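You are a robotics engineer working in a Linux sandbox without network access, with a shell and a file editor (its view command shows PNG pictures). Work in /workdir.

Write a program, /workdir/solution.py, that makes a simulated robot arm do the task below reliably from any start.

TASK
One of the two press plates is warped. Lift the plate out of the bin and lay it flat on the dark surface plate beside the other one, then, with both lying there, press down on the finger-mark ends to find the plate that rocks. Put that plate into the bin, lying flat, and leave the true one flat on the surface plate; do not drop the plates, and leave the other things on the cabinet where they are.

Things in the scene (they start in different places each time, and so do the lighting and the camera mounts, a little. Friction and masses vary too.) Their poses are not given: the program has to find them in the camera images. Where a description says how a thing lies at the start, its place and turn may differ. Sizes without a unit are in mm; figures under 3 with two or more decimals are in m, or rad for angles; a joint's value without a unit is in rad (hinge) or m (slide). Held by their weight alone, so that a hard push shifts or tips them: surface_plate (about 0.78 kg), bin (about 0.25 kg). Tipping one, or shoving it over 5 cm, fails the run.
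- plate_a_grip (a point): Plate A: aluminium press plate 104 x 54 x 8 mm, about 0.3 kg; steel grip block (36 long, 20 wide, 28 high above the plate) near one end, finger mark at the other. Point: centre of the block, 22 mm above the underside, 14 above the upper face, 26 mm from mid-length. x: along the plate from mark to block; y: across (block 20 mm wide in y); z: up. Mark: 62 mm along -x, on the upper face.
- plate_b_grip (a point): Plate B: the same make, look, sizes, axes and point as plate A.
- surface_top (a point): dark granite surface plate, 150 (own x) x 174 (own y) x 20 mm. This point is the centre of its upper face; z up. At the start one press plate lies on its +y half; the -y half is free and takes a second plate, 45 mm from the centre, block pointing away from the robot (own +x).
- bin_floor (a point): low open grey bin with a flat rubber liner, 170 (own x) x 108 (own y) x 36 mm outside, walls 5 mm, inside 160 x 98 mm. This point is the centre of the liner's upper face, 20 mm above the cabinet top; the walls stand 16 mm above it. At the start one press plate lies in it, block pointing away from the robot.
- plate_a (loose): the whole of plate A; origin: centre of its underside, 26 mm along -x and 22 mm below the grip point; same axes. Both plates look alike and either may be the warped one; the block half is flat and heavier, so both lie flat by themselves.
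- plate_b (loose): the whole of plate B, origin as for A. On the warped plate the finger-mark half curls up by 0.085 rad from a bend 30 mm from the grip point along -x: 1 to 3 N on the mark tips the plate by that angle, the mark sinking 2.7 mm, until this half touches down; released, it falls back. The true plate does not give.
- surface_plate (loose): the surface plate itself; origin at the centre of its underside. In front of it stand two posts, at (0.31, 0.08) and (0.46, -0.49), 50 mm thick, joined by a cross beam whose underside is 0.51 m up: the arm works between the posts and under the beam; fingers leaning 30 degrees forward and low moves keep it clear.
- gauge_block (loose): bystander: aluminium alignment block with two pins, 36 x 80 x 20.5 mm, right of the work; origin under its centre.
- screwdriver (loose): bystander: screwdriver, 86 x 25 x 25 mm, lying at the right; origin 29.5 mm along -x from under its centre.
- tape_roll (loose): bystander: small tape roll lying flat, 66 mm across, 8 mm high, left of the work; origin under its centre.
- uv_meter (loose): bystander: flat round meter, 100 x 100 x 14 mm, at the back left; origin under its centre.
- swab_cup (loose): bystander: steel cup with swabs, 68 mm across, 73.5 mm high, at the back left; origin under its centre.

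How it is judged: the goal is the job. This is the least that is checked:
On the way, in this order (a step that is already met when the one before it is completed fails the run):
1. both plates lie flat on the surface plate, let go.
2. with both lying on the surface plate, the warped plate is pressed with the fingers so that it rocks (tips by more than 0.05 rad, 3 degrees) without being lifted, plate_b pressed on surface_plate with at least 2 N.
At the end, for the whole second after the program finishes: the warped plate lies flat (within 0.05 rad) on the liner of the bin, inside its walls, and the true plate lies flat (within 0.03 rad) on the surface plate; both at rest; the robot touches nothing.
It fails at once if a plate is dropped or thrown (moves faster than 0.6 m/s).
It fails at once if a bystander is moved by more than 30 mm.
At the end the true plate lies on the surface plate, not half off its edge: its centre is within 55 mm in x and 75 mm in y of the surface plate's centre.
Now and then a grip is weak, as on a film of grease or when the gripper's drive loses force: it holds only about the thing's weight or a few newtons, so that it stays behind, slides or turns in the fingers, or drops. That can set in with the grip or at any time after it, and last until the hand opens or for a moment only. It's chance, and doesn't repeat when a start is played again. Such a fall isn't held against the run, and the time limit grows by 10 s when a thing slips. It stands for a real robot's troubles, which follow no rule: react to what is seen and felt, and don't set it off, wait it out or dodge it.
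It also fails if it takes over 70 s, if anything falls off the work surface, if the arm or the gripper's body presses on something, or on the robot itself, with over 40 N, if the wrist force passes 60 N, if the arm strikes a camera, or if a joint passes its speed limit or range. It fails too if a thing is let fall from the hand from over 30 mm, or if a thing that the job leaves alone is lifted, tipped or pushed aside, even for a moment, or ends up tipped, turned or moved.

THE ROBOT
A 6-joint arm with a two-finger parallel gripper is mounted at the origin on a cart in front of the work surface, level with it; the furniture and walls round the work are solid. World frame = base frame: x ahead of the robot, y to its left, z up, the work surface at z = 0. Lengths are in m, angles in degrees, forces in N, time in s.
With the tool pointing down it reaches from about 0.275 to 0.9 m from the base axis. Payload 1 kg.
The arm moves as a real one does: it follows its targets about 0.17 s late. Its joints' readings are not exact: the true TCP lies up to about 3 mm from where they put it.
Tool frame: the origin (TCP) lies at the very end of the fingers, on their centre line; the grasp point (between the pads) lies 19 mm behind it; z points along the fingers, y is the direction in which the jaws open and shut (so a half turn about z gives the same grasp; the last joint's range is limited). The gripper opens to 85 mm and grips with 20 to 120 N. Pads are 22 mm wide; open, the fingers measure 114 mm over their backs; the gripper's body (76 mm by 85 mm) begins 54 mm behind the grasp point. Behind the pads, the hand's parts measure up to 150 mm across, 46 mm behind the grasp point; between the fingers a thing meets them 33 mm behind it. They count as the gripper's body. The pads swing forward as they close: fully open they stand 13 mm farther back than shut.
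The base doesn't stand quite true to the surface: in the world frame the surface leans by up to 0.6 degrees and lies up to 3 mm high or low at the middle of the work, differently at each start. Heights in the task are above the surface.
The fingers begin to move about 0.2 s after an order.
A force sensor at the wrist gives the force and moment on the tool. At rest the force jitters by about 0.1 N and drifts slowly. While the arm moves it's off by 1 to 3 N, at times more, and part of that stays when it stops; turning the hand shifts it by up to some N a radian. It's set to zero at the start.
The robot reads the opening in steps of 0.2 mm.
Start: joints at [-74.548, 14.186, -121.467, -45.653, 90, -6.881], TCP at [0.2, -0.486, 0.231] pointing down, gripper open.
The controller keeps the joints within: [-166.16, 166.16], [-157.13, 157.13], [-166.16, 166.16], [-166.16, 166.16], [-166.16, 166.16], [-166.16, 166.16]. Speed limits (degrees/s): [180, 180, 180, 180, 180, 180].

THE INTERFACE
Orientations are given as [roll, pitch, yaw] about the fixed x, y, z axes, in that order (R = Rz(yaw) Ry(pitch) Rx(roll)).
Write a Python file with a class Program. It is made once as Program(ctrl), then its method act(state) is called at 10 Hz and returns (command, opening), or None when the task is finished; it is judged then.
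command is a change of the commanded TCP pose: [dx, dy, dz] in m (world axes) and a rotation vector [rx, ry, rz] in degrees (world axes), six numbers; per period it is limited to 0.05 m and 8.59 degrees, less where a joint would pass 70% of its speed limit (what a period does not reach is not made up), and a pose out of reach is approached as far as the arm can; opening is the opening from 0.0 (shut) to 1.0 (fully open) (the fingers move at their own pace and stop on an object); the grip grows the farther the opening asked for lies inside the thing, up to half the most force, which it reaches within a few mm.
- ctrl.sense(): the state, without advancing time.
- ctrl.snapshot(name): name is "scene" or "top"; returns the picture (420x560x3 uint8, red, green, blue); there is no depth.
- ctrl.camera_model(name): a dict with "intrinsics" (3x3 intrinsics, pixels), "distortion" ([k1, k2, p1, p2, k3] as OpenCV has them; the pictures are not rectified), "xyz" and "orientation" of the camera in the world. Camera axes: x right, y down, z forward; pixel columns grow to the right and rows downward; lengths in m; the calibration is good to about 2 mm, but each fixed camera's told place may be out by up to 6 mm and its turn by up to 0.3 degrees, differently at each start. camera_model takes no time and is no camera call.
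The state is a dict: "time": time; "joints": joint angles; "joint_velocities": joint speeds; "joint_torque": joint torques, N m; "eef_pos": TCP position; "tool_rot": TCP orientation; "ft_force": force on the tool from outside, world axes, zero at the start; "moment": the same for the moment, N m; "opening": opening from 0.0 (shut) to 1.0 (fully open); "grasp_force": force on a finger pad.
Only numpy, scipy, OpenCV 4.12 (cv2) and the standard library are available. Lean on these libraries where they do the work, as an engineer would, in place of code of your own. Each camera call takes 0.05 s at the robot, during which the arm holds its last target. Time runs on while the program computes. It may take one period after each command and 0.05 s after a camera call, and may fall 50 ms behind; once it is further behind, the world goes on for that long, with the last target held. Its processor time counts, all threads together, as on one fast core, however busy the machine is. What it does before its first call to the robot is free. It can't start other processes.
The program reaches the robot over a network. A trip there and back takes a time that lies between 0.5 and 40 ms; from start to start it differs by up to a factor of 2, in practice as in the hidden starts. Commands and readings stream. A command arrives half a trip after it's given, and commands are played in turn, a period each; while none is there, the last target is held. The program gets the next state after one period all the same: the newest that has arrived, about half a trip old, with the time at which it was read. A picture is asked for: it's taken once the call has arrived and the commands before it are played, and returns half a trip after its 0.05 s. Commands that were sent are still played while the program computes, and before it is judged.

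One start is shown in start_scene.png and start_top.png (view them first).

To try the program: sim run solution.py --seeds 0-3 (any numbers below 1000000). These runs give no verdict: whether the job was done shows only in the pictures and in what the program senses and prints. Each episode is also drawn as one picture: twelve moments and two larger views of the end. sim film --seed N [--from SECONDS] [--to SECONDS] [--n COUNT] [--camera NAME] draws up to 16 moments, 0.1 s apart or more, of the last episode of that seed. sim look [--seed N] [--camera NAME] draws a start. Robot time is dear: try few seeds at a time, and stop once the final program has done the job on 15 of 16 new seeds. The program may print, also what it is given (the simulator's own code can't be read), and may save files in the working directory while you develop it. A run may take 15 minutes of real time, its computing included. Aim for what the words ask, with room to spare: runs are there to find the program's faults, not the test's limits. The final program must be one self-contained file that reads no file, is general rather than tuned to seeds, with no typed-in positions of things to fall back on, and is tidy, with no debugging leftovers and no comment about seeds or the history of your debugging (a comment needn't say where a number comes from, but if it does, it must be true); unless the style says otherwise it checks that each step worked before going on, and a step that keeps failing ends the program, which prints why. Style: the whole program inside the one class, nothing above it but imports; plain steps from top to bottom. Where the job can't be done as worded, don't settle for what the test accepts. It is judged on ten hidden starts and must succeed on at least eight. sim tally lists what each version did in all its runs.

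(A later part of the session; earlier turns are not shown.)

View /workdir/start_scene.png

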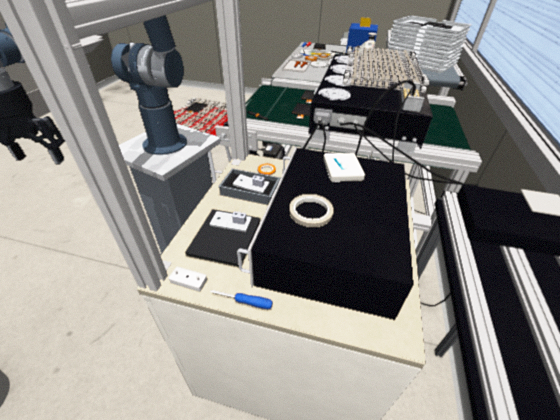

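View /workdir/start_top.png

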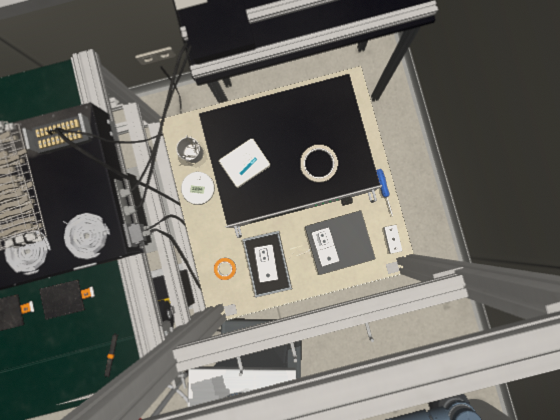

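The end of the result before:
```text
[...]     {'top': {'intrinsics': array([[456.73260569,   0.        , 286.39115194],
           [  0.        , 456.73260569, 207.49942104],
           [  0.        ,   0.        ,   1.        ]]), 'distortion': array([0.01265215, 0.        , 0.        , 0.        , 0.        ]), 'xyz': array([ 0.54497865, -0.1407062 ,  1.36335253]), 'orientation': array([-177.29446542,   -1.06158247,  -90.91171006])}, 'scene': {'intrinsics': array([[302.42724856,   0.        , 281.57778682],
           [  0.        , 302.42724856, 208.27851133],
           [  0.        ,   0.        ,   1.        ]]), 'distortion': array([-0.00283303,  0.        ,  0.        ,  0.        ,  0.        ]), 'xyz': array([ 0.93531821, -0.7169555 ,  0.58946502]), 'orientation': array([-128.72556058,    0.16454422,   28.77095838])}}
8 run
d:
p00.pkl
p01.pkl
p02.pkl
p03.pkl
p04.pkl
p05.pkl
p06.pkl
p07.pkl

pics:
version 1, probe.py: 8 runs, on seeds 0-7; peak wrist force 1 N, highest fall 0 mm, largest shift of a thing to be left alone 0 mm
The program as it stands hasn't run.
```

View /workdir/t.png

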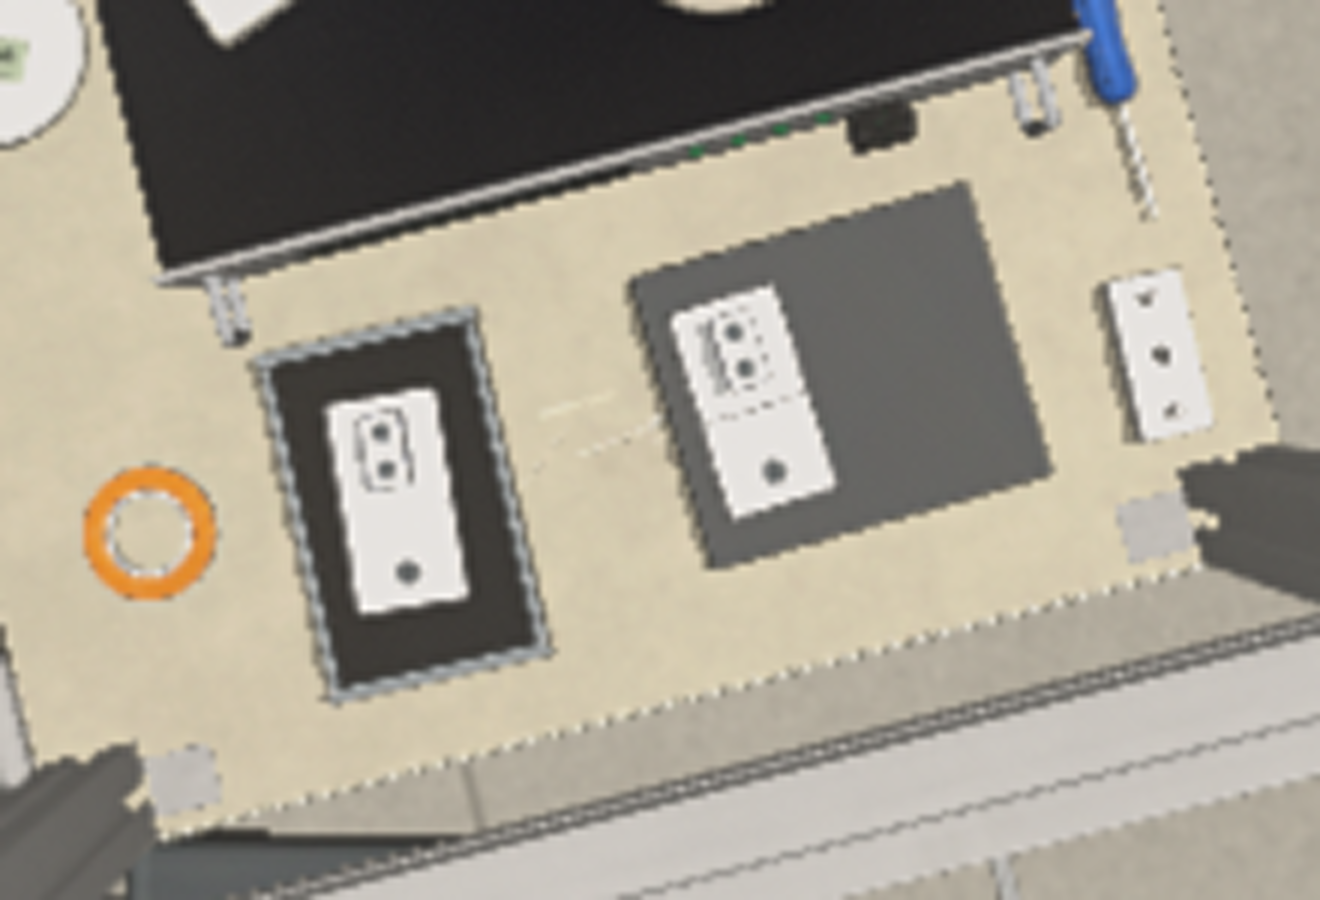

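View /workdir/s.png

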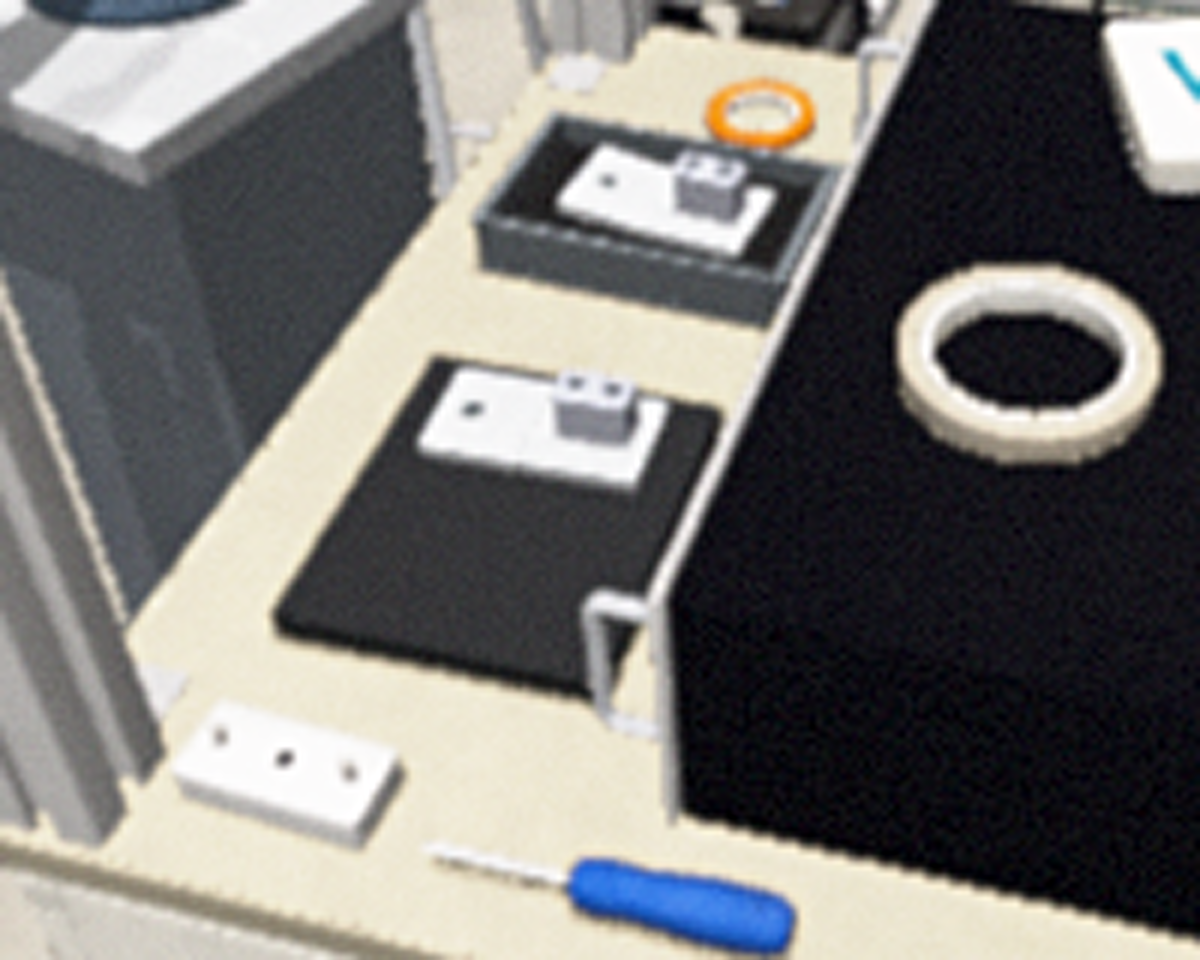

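```bash
cd /workdir; cat > ortho.py <<'E'
import numpy as np, cv2, pickle
from scipy.spatial.transform import Rotation as R
def proj(m,P):
    Rc=R.from_euler('xyz',m['orientation'],degrees=True).as_matrix()
    q=(P-m['xyz'])@Rc
    u=q[...,:2]/q[...,2:]
    u=u*(1+m['distortion'][0]*(u**2).sum(-1,keepdims=True))
    K=m['intrinsics']
    return u*K[0,0]+K[:2,2]
def ortho(m,img,z,x0=.28,x1=.66,y0=-.52,y1=.12,res=.001):
    xs=np.arange(x1,x0,-res); ys=np.arange(y1,y0,-res)
    X,Y=np.meshgrid(xs,ys,indexing='ij')
    u=proj(m,np.stack([X,Y,np.full_like(X,z)],-1)).astype(np.float32)
    return cv2.remap(img,u[...,0],u[...,1],cv2.INTER_CUBIC)
if __name__=='__main__':
  for n in('top','scene'):
    T=[]
    for k in range(8):
        d=pickle.load(open('d/p%02d.pkl'%k,'rb'))
        T.append(ortho(d[n][0],d[n][1][0],.028)[...,::-1])
    cv2.imwrite('o_%s.png'%n,np.vstack([np.hstack(T[i:i+2]) for i in range(0,8,2)]))
E
python3 ortho.py
```

View /workdir/o_top.png

View /workdir/o_scene.png

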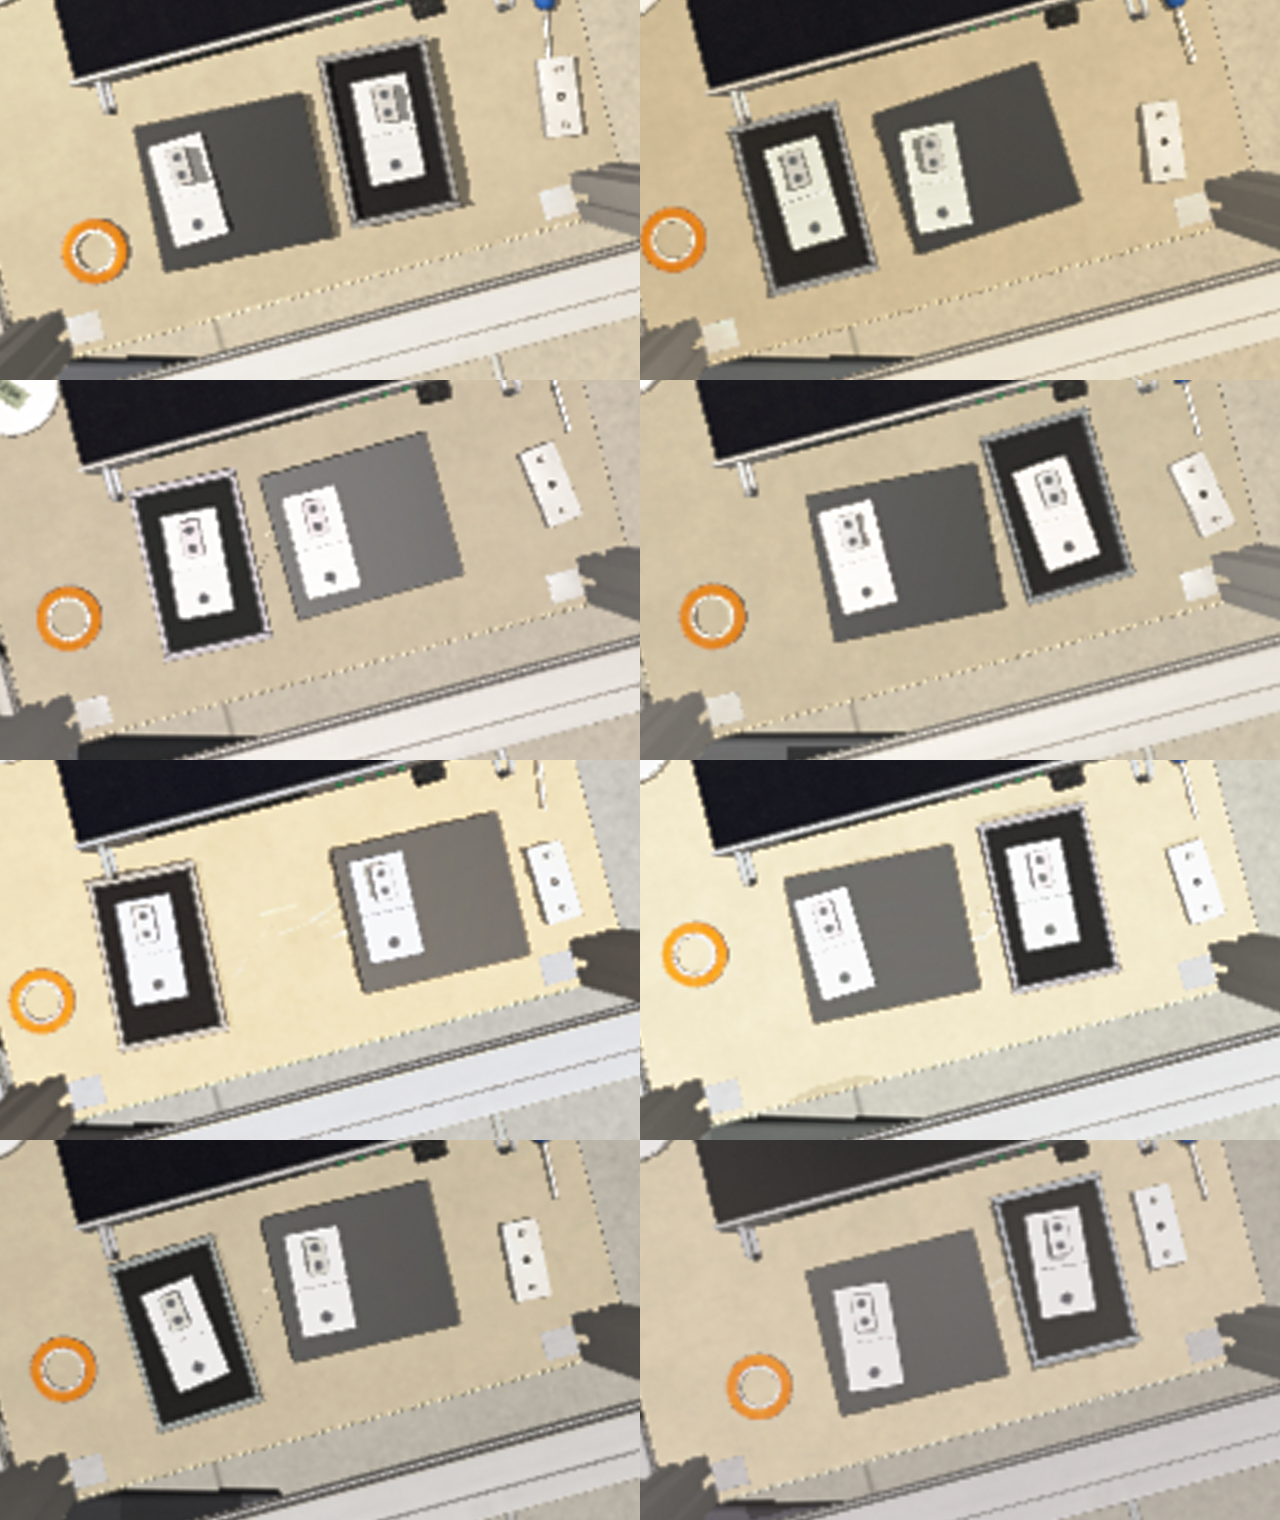

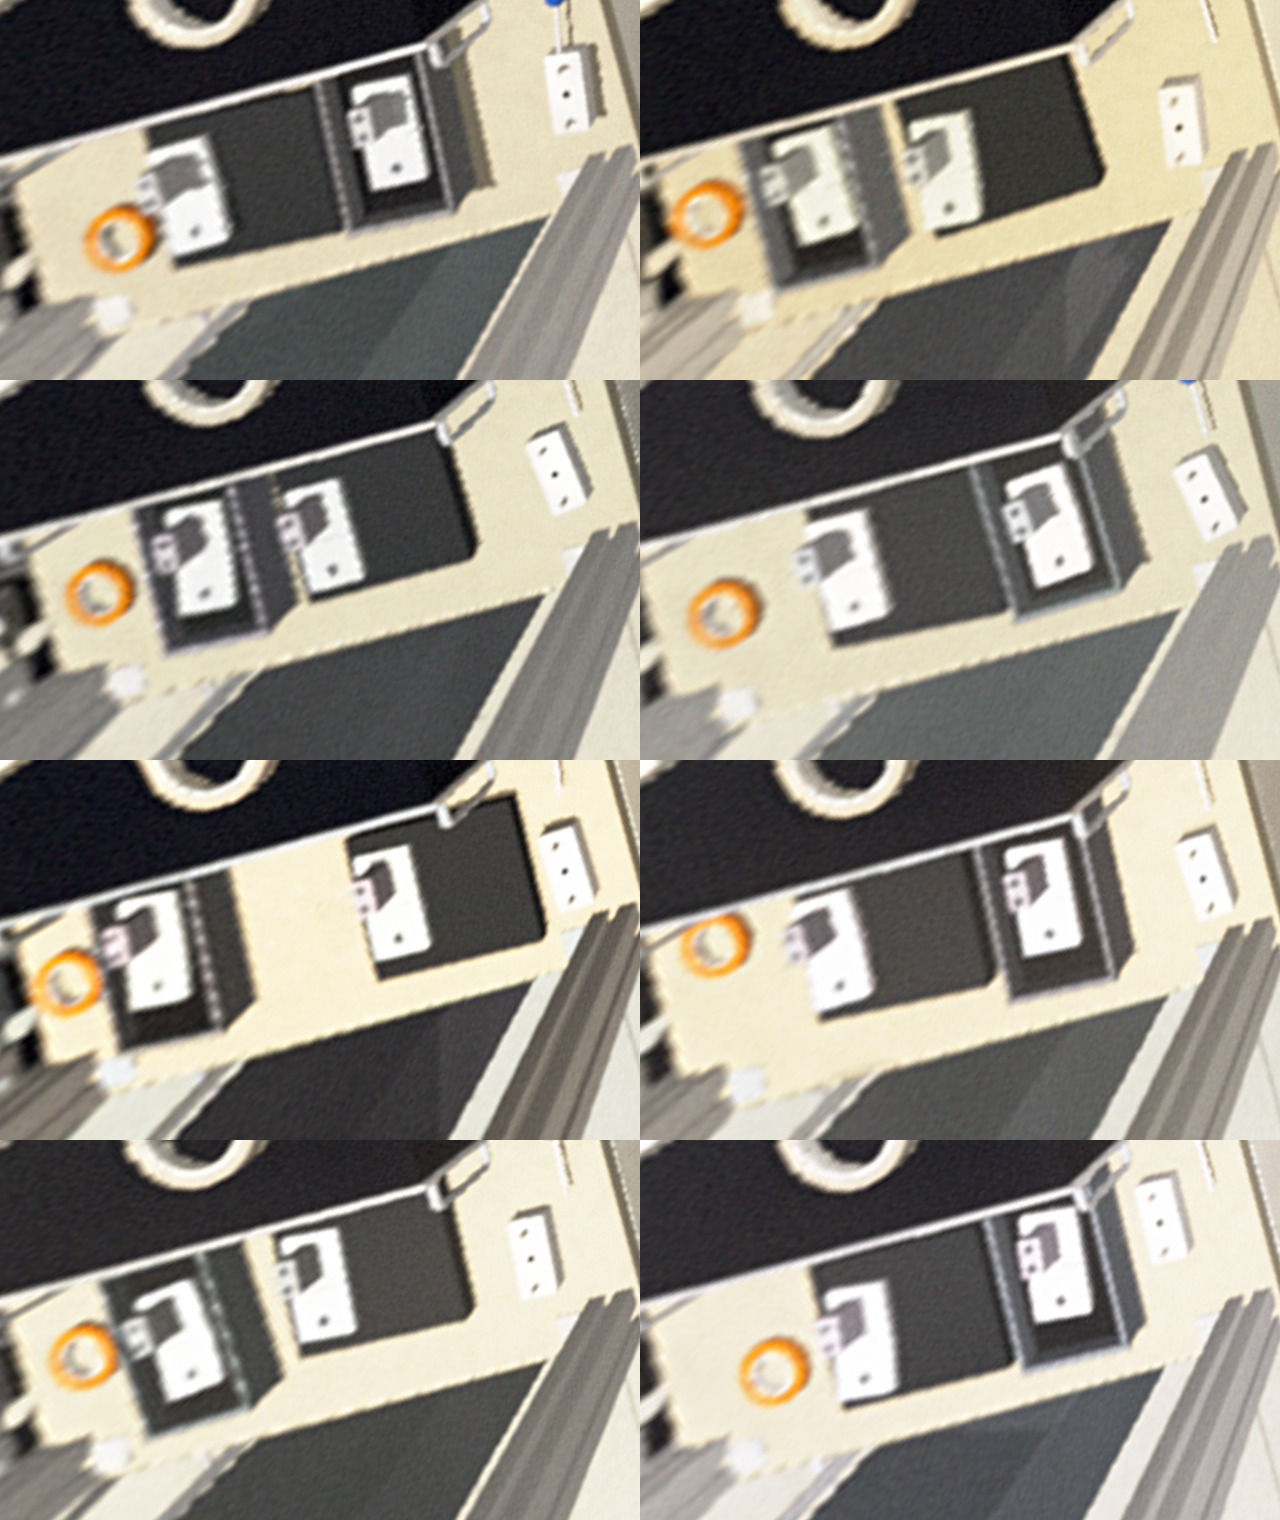

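```bash
cd /workdir; cat > probe2.py <<'E'
import numpy as np, cv2, pickle, time, os
from scipy.spatial.transform import Rotation as R
class Program:
    def __init__(s,ctrl):
        s.c=ctrl; s.g=s.run(); s.log=[]; s.pics=[]; s.o=1.
    def act(s,st):
        s.st=st
        c=next(s.g,None)
        s.log.append((st,getattr(s,'p',None),s.o))
        if c is None:
            pickle.dump((s.log,s.pics),open('d/m.pkl','wb')); return None
        return c,s.o
    def go(s,p,yaw,T,lean=30):
        Rn=R.from_euler('xyz',[180,-lean,yaw],degrees=True); p=np.array(p)
        dp=p-s.p; dr=(Rn*s.R.inv()).as_rotvec(degrees=True); n=int(T*10)
        u=np.linspace(0,1,n+1); u=u**3*(10-15*u+6*u*u)
        for d in np.diff(u):
            s.p=s.p+dp*d
            yield np.r_[dp*d,dr*d]
        s.R=Rn
    def wait(s,T):
        for _ in range(int(T*10)): yield np.zeros(6)
    def snap(s):
        yield from s.wait(.8)
        s.pics.append((s.st,{n:(s.c.camera_model(n),s.c.snapshot(n)) for n in('top','scene')}))
    def run(s):
        s.p=np.array([.2,-.486,.231]); s.R=R.from_euler('xyz',[180,0,-67.667],degrees=True)
        yield from s.snap()
        s.o=0
        yield from s.go([.30,-.25,.12],-10,2.5,15)
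        yield from s.go([.40,-.2,.10],15,1.5)
        yield from s.snap()
        yield from s.go([.46,-.20,.08],15,1.5)
        yield from s.snap()
        s.o=.55
        yield from s.go([.48,-.03,.085],15,2)
        yield from s.snap()
        yield from s.go([.53,-.34,.085],15,3)
        yield from s.snap()
        s.o=0
        yield from s.go([.44,-.12,.05],15,3) if 0 else s.go([.44,-.12,.085],15,3)
        yield from s.snap()
        yield from s.go([.44,-.12,.075],15,3)
        yield from s.snap()
E
sim run probe2.py --seeds 0; ls pics
```

```text
seed 0: stopped at 4.93 s: the arm or the gripper's body pressed on something with over 40 N (arm upper on post_rack_c2) (4.93 s)
  peaks (forces smoothed over 0.04 s; joint_speed as a share of its limit): {'wrist_N': 1.24, 'joint_speed': 0.3}
seed 0 drawn, picture: /workdir/pics/film_9_0.png
1 run
film_9_0.png
```

View /workdir/pics/film_9_0.png

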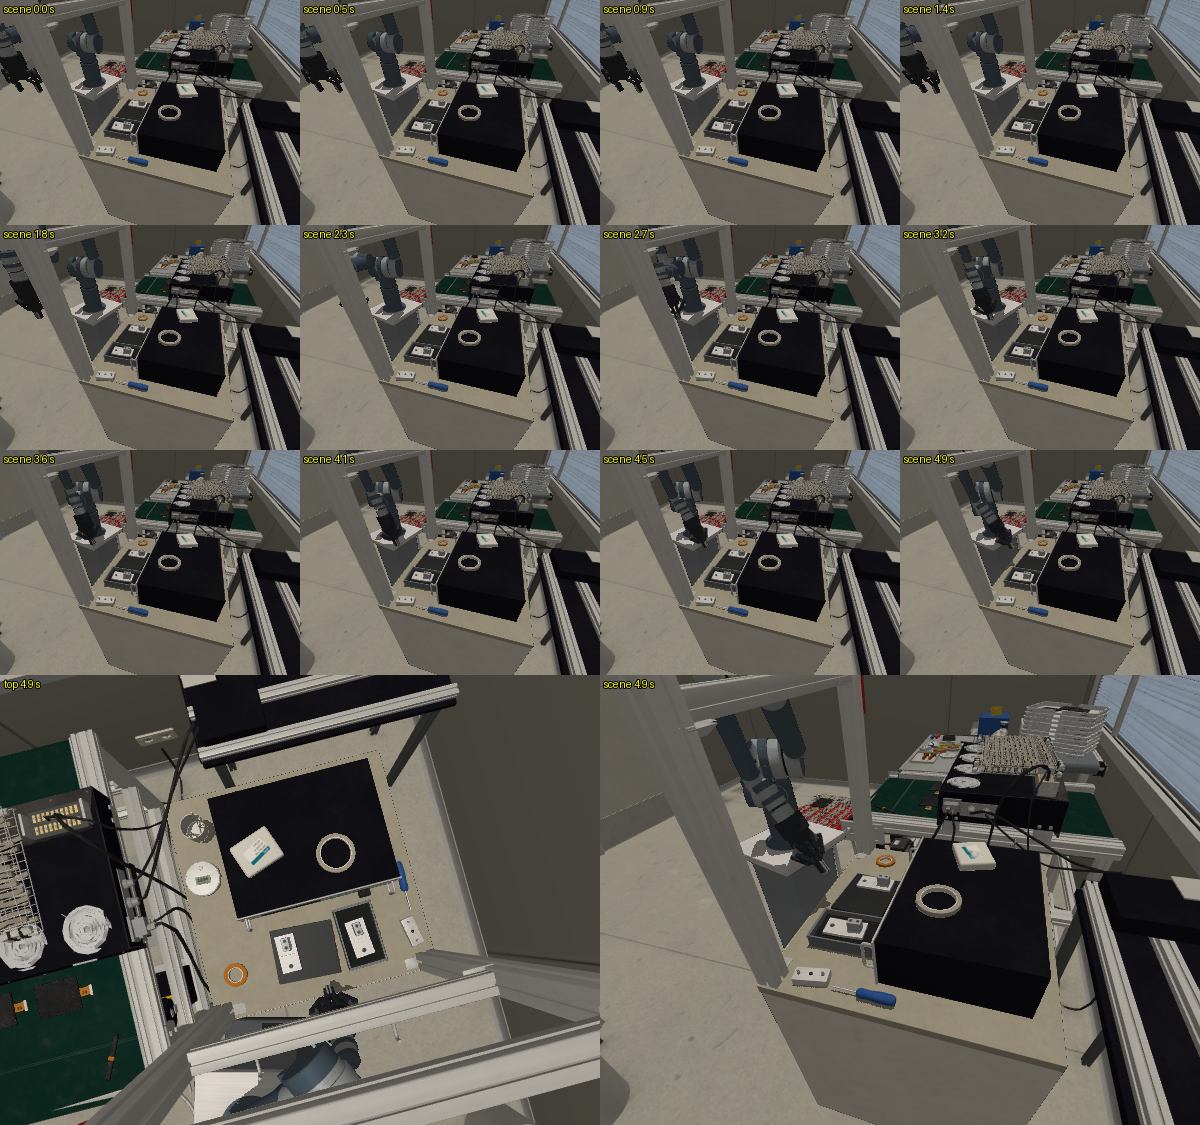

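```bash
cd /workdir; sim film --seed 0 --from 4.8 --to 4.93 --n 2 --camera scene;  sim look --seed 0 --camera foo; ls pics; python3 -c "
import cv2
a=cv2.imread('pics/film_9_0.png');print(a.shape)
cv2.imwrite('t.png',np.hstack([cv2.resize(a[675:950,640:900],None,fx=3,fy=3,interpolation=cv2.INTER_CUBIC),cv2.resize(a[850:1125,150:450],None,fx=3,fy=3,interpolation=cv2.INTER_CUBIC)])) if (np:=__import__('numpy')) else 0
"
```

View /workdir/t.png

```text
picture: /workdir/pics/part_0_0.png
film_9_0.png
part_0_0.png
(1125, 1200, 3)
refused: cameras: scene, top
```

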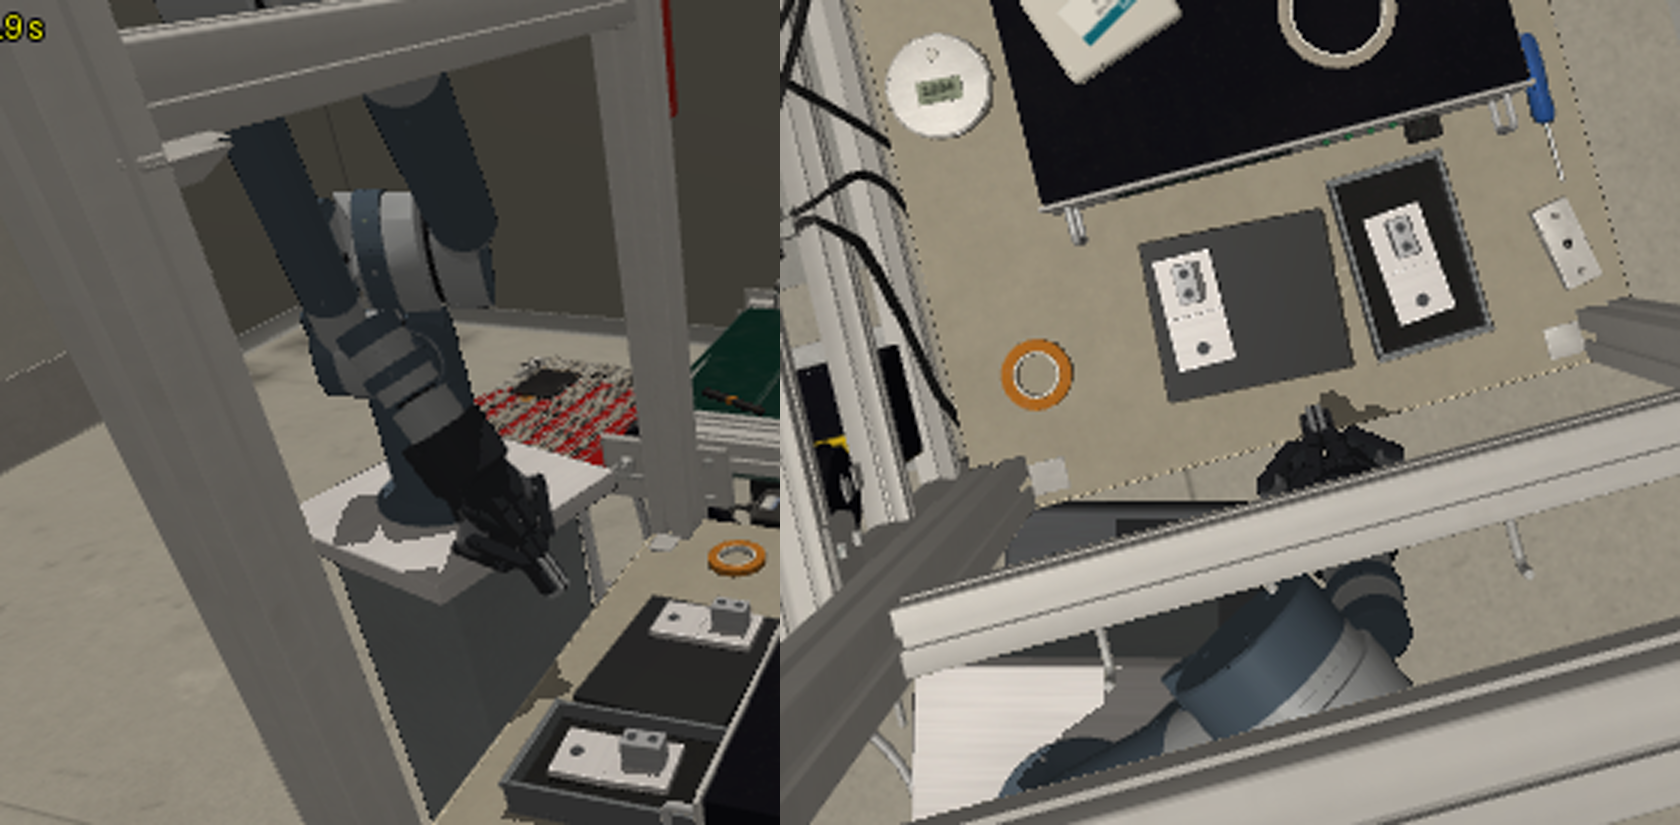

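```bash
cd /workdir; python3 - <<'E'
s=open('probe2.py').read()
i=s.index("        yield from s.snap()\n        s.o=0")
s=s[:i]+'''        yield from s.snap()
        s.o=0
        yield from s.go([.22,-.36,.12],-30,2,15)
        yield from s.go([.30,-.25,.10],-10,2,30)
        yield from s.snap()
        yield from s.go([.30,-.2,.07],15,1.5,40)
        yield from s.snap()
        yield from s.go([.33,-.12,.07],15,1.5,40)
        yield from s.snap()
        yield from s.go([.33,-.12,.06],15,3,40)
        yield from s.snap()
        yield from s.go([.33,-.2,.08],0,1.5,45)
        yield from s.snap()
'''
s=s.replace("        if c is None:\n","        if len(s.log)%5==0: pickle.dump((s.log,s.pics),open('d/m.pkl','wb'))\n        if c is None:\n")
open('probe2.py','w').write(s)
E
sim run probe2.py --seeds 0; ls pics
```

```text
seed 0: ran (18.52 s)
  peaks (forces smoothed over 0.04 s; joint_speed as a share of its limit): {'wrist_N': 0.62, 'joint_speed': 0.33}
seed 0 drawn, picture: /workdir/pics/film_10_0.png
1 run
film_10_0.png
film_9_0.png
part_0_0.png
```

```bash
cd /workdir; cat > fitk.py <<'E'
import numpy as np,pickle,cv2
from scipy.spatial.transform import Rotation as R
from scipy.optimize import least_squares
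log,pics=pickle.load(open('d/m.pkl','rb'))
Q=np.radians([l[0]['joints'] for l in log]);P=np.array([l[0]['eef_pos'] for l in log]);RR=R.from_euler('xyz',[l[0]['tool_rot'] for l in log],degrees=True).as_matrix()
np.set_printoptions(precision=4,suppress=True,linewidth=150)
for i in range(0,len(log),6): print(round(log[i][0]['time'],2),np.degrees(Q[i]).round(1),P[i],(P[i]-log[i][1])*1e3 if log[i][1] is not None else '',log[i][0]['ft_force'].round(2),round(log[i][0]['opening'],3))
# linear fit
for sg in (1,-1):
  q1=Q[:,0];r=np.c_[np.cos(q1),np.sin(q1),0*q1];t=np.c_[-np.sin(q1),np.cos(q1),0*q1];z=np.c_[0*q1,0*q1,0*q1+1]
  a2=Q[:,1];a3=a2-Q[:,2];a4=a3+Q[:,3]
  cols=[z,t,r]
  for a in(a2,a3,a4):
    cols+=[r*np.sin(sg*a)[:,None]+z*np.cos(sg*a)[:,None], r*np.cos(sg*a)[:,None]-z*np.sin(sg*a)[:,None]]
  cols+=[RR[:,:,2]]
  A=np.stack(cols,-1).reshape(-1,len(cols));x=np.linalg.lstsq(A,P.ravel(),rcond=None)[0]
  print(sg,x,np.abs(A@x-P.ravel()).max())
cv2.imwrite('t.png',np.vstack([np.hstack([p[1]['top'][1],p[1]['scene'][1]]) for p in pics[1:4]])[...,::-1])
E
python3 fitk.py
```

View /workdir/t.png

```text
0.0 [ -74.5   14.5 -121.9  -45.3   90.    -6.9] [ 0.1982 -0.4808  0.2244] [-1.7877  5.1554 -6.5977] [0. 0. 0.] 0.999
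0.59 [ -74.5   14.5 -121.9  -45.3   90.    -6.9] [ 0.1982 -0.4809  0.2245] [-1.7692  5.0886 -6.52  ] [-0.49  0.02 -0.26] 0.999
1.35 [ -74.5   14.4 -122.1  -46.3   90.1   -7.4] [ 0.1991 -0.4832  0.2273] [ -2.994  -10.2683   7.7966] [-0.3  -0.02 -0.24] 0.734
1.95 [ -73.8   15.5 -133.8  -63.8   92.6  -18.4] [ 0.2058 -0.4451  0.1962] [ -6.0957 -33.8655  31.0095] [ 0.37 -0.18 -1.21] 0.0
2.55 [ -72.9   27.7 -149.8  -97.5   98.   -36. ] [ 0.2162 -0.3826  0.1394] [ -3.293  -19.2928  16.4716] [-3.73 -0.35 -1.48] 0.0
3.15 [ -72.7   35.3 -154.2 -110.8  100.1  -41.7] [ 0.2196 -0.361   0.1213] [-2.5504 -3.9044  1.8114] [-3.73 -0.91 -2.08] 0.0
3.75 [ -71.3   40.2 -157.  -119.8  102.6  -43.4] [ 0.2339 -0.3407  0.1168] [-18.6168 -25.4568   4.9217] [-4.48 -1.19 -2.23] 0.0
4.35 [ -66.5   59.7 -162.7 -148.9  109.5  -47.3] [ 0.275  -0.2853  0.1056] [-16.6788 -23.8882   3.4873] [-4.75 -2.55 -3.64] 0.0
4.95 [ -63.1   72.5 -164.  -165.6  113.3  -48.9] [ 0.2987 -0.2519  0.0999] [-1.2804 -1.8682 -0.1101] [-4.92 -1.95 -3.09] 0.0
5.55 [ -63.    72.8 -164.2 -166.1  113.5  -49. ] [ 0.2998 -0.2501  0.1005] [-0.2256 -0.1248  0.4799] [-5.23 -2.4  -2.74] 0.0
6.3 [ -63.    73.1 -164.2 -166.2  114.2  -50. ] [ 0.3011 -0.2479  0.0997] [ 1.0737 -8.3494  6.0395] [-5.63 -2.88 -2.88] 0.0
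6.9 [ -66.6   78.6 -165.2 -166.1  123.5  -67.3] [ 0.303  -0.2262  0.0849] [  2.9964 -20.1296  11.2354] [-6.46 -3.28 -1.65] 0.0
7.5 [ -68.6   81.  -166.  -162.3  129.4  -81.6] [ 0.3029 -0.2059  0.0727] [ 2.9027 -5.9325  2.7442] [-5.91 -4.16 -3.6 ] 0.0
8.1 [ -68.7   81.  -166.1 -162.   129.6  -82. ] [ 0.3026 -0.2052  0.0721] [ 2.6397 -5.1598  2.0551] [-5.55 -3.79 -3.56] 0.0
8.85 [ -67.8   82.8 -166.1 -164.5  129.6  -80.7] [ 0.3055 -0.2003  0.0712] [ -4.0181 -25.7059   1.1988] [-6.78 -3.71 -4.34] 0.0
9.45 [ -61.3   81.4 -166.1 -166.1  128.7  -74. ] [ 0.3287 -0.1742  0.0825] [  0.4208 -49.5966  12.4737] [-6.08 -3.96 -2.89] 0.0
10.05 [ -58.    79.9 -166.1 -166.1  128.1  -70.5] [ 0.3396 -0.1611  0.0894] [  9.6003 -41.0804  19.3844] [-6.33 -4.17 -3.54] 0.0
10.65 [ -58.    79.8 -166.1 -166.1  128.1  -70.5] [ 0.3398 -0.1609  0.0895] [  9.763  -40.8803  19.4972] [-6.16 -4.16 -3.29] 0.0
11.4 [ -58.    79.8 -166.1 -166.1  128.1  -70.5] [ 0.3398 -0.161   0.0896] [  9.8196 -40.9599  20.5082] [-6.35 -4.32 -3.31] 0.0
12.0 [ -58.    80.1 -165.8 -166.1  128.1  -70.5] [ 0.34   -0.1612  0.0876] [  9.9811 -41.2092  21.3549] [-5.93 -4.29 -3.68] 0.0
12.6 [ -58.    80.7 -165.4 -166.1  128.1  -70.5] [ 0.3402 -0.1615  0.0839] [ 10.175  -41.5211  21.2899] [-5.82 -3.68 -3.19] 0.0
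13.2 [ -58.    81.1 -165.  -166.1  128.1  -70.5] [ 0.3404 -0.1618  0.0809] [ 10.3719 -41.8376  20.512 ] [-6.01 -3.92 -3.12] 0.0
13.8 [ -58.    81.3 -164.8 -166.1  128.1  -70.5] [ 0.3404 -0.1619  0.0797] [ 10.4253 -41.9268  19.6931] [-6.32 -4.19 -3.29] 0.0
14.4 [ -58.    81.3 -164.8 -166.2  128.1  -70.5] [ 0.3404 -0.162   0.0797] [ 10.4484 -41.9675  19.706 ] [-5.99 -4.37 -3.47] 0.0
15.15 [ -58.1   81.3 -164.6 -166.2  128.1  -70.3] [ 0.3406 -0.1633  0.0795] [ 10.552  -26.5371  15.3503] [-6.99 -3.27 -3.63] 0.0
15.75 [ -62.9   77.9 -161.6 -164.1  129.9  -65.1] [ 0.3405 -0.2082  0.0912] [ 10.4819 -17.9664  13.6712] [-4.03 -3.72 -3.79] 0.0
16.35 [ -65.7   75.7 -158.7 -162.9  130.8  -60.1] [ 0.3404 -0.241   0.0995] [ 10.4418 -41.0307  19.4523] [-5.   -3.05 -3.71] 0.0
16.95 [ -65.8   75.7 -158.7 -162.9  130.9  -60. ] [ 0.3404 -0.2419  0.0997] [ 10.4487 -41.9192  19.679 ] [-4.92 -2.74 -3.84] 0.0
1 [ 0.2957  0.0629  0.      0.4142 -0.      0.3346 -0.      0.1858  0.      0.2268] 5.273559366969494e-16
-1 [ 0.1412  0.0659  0.4151 -0.0045  0.2819 -0.0525  0.2427  0.0359  0.0285  0.2202] 0.027489909763157433
```

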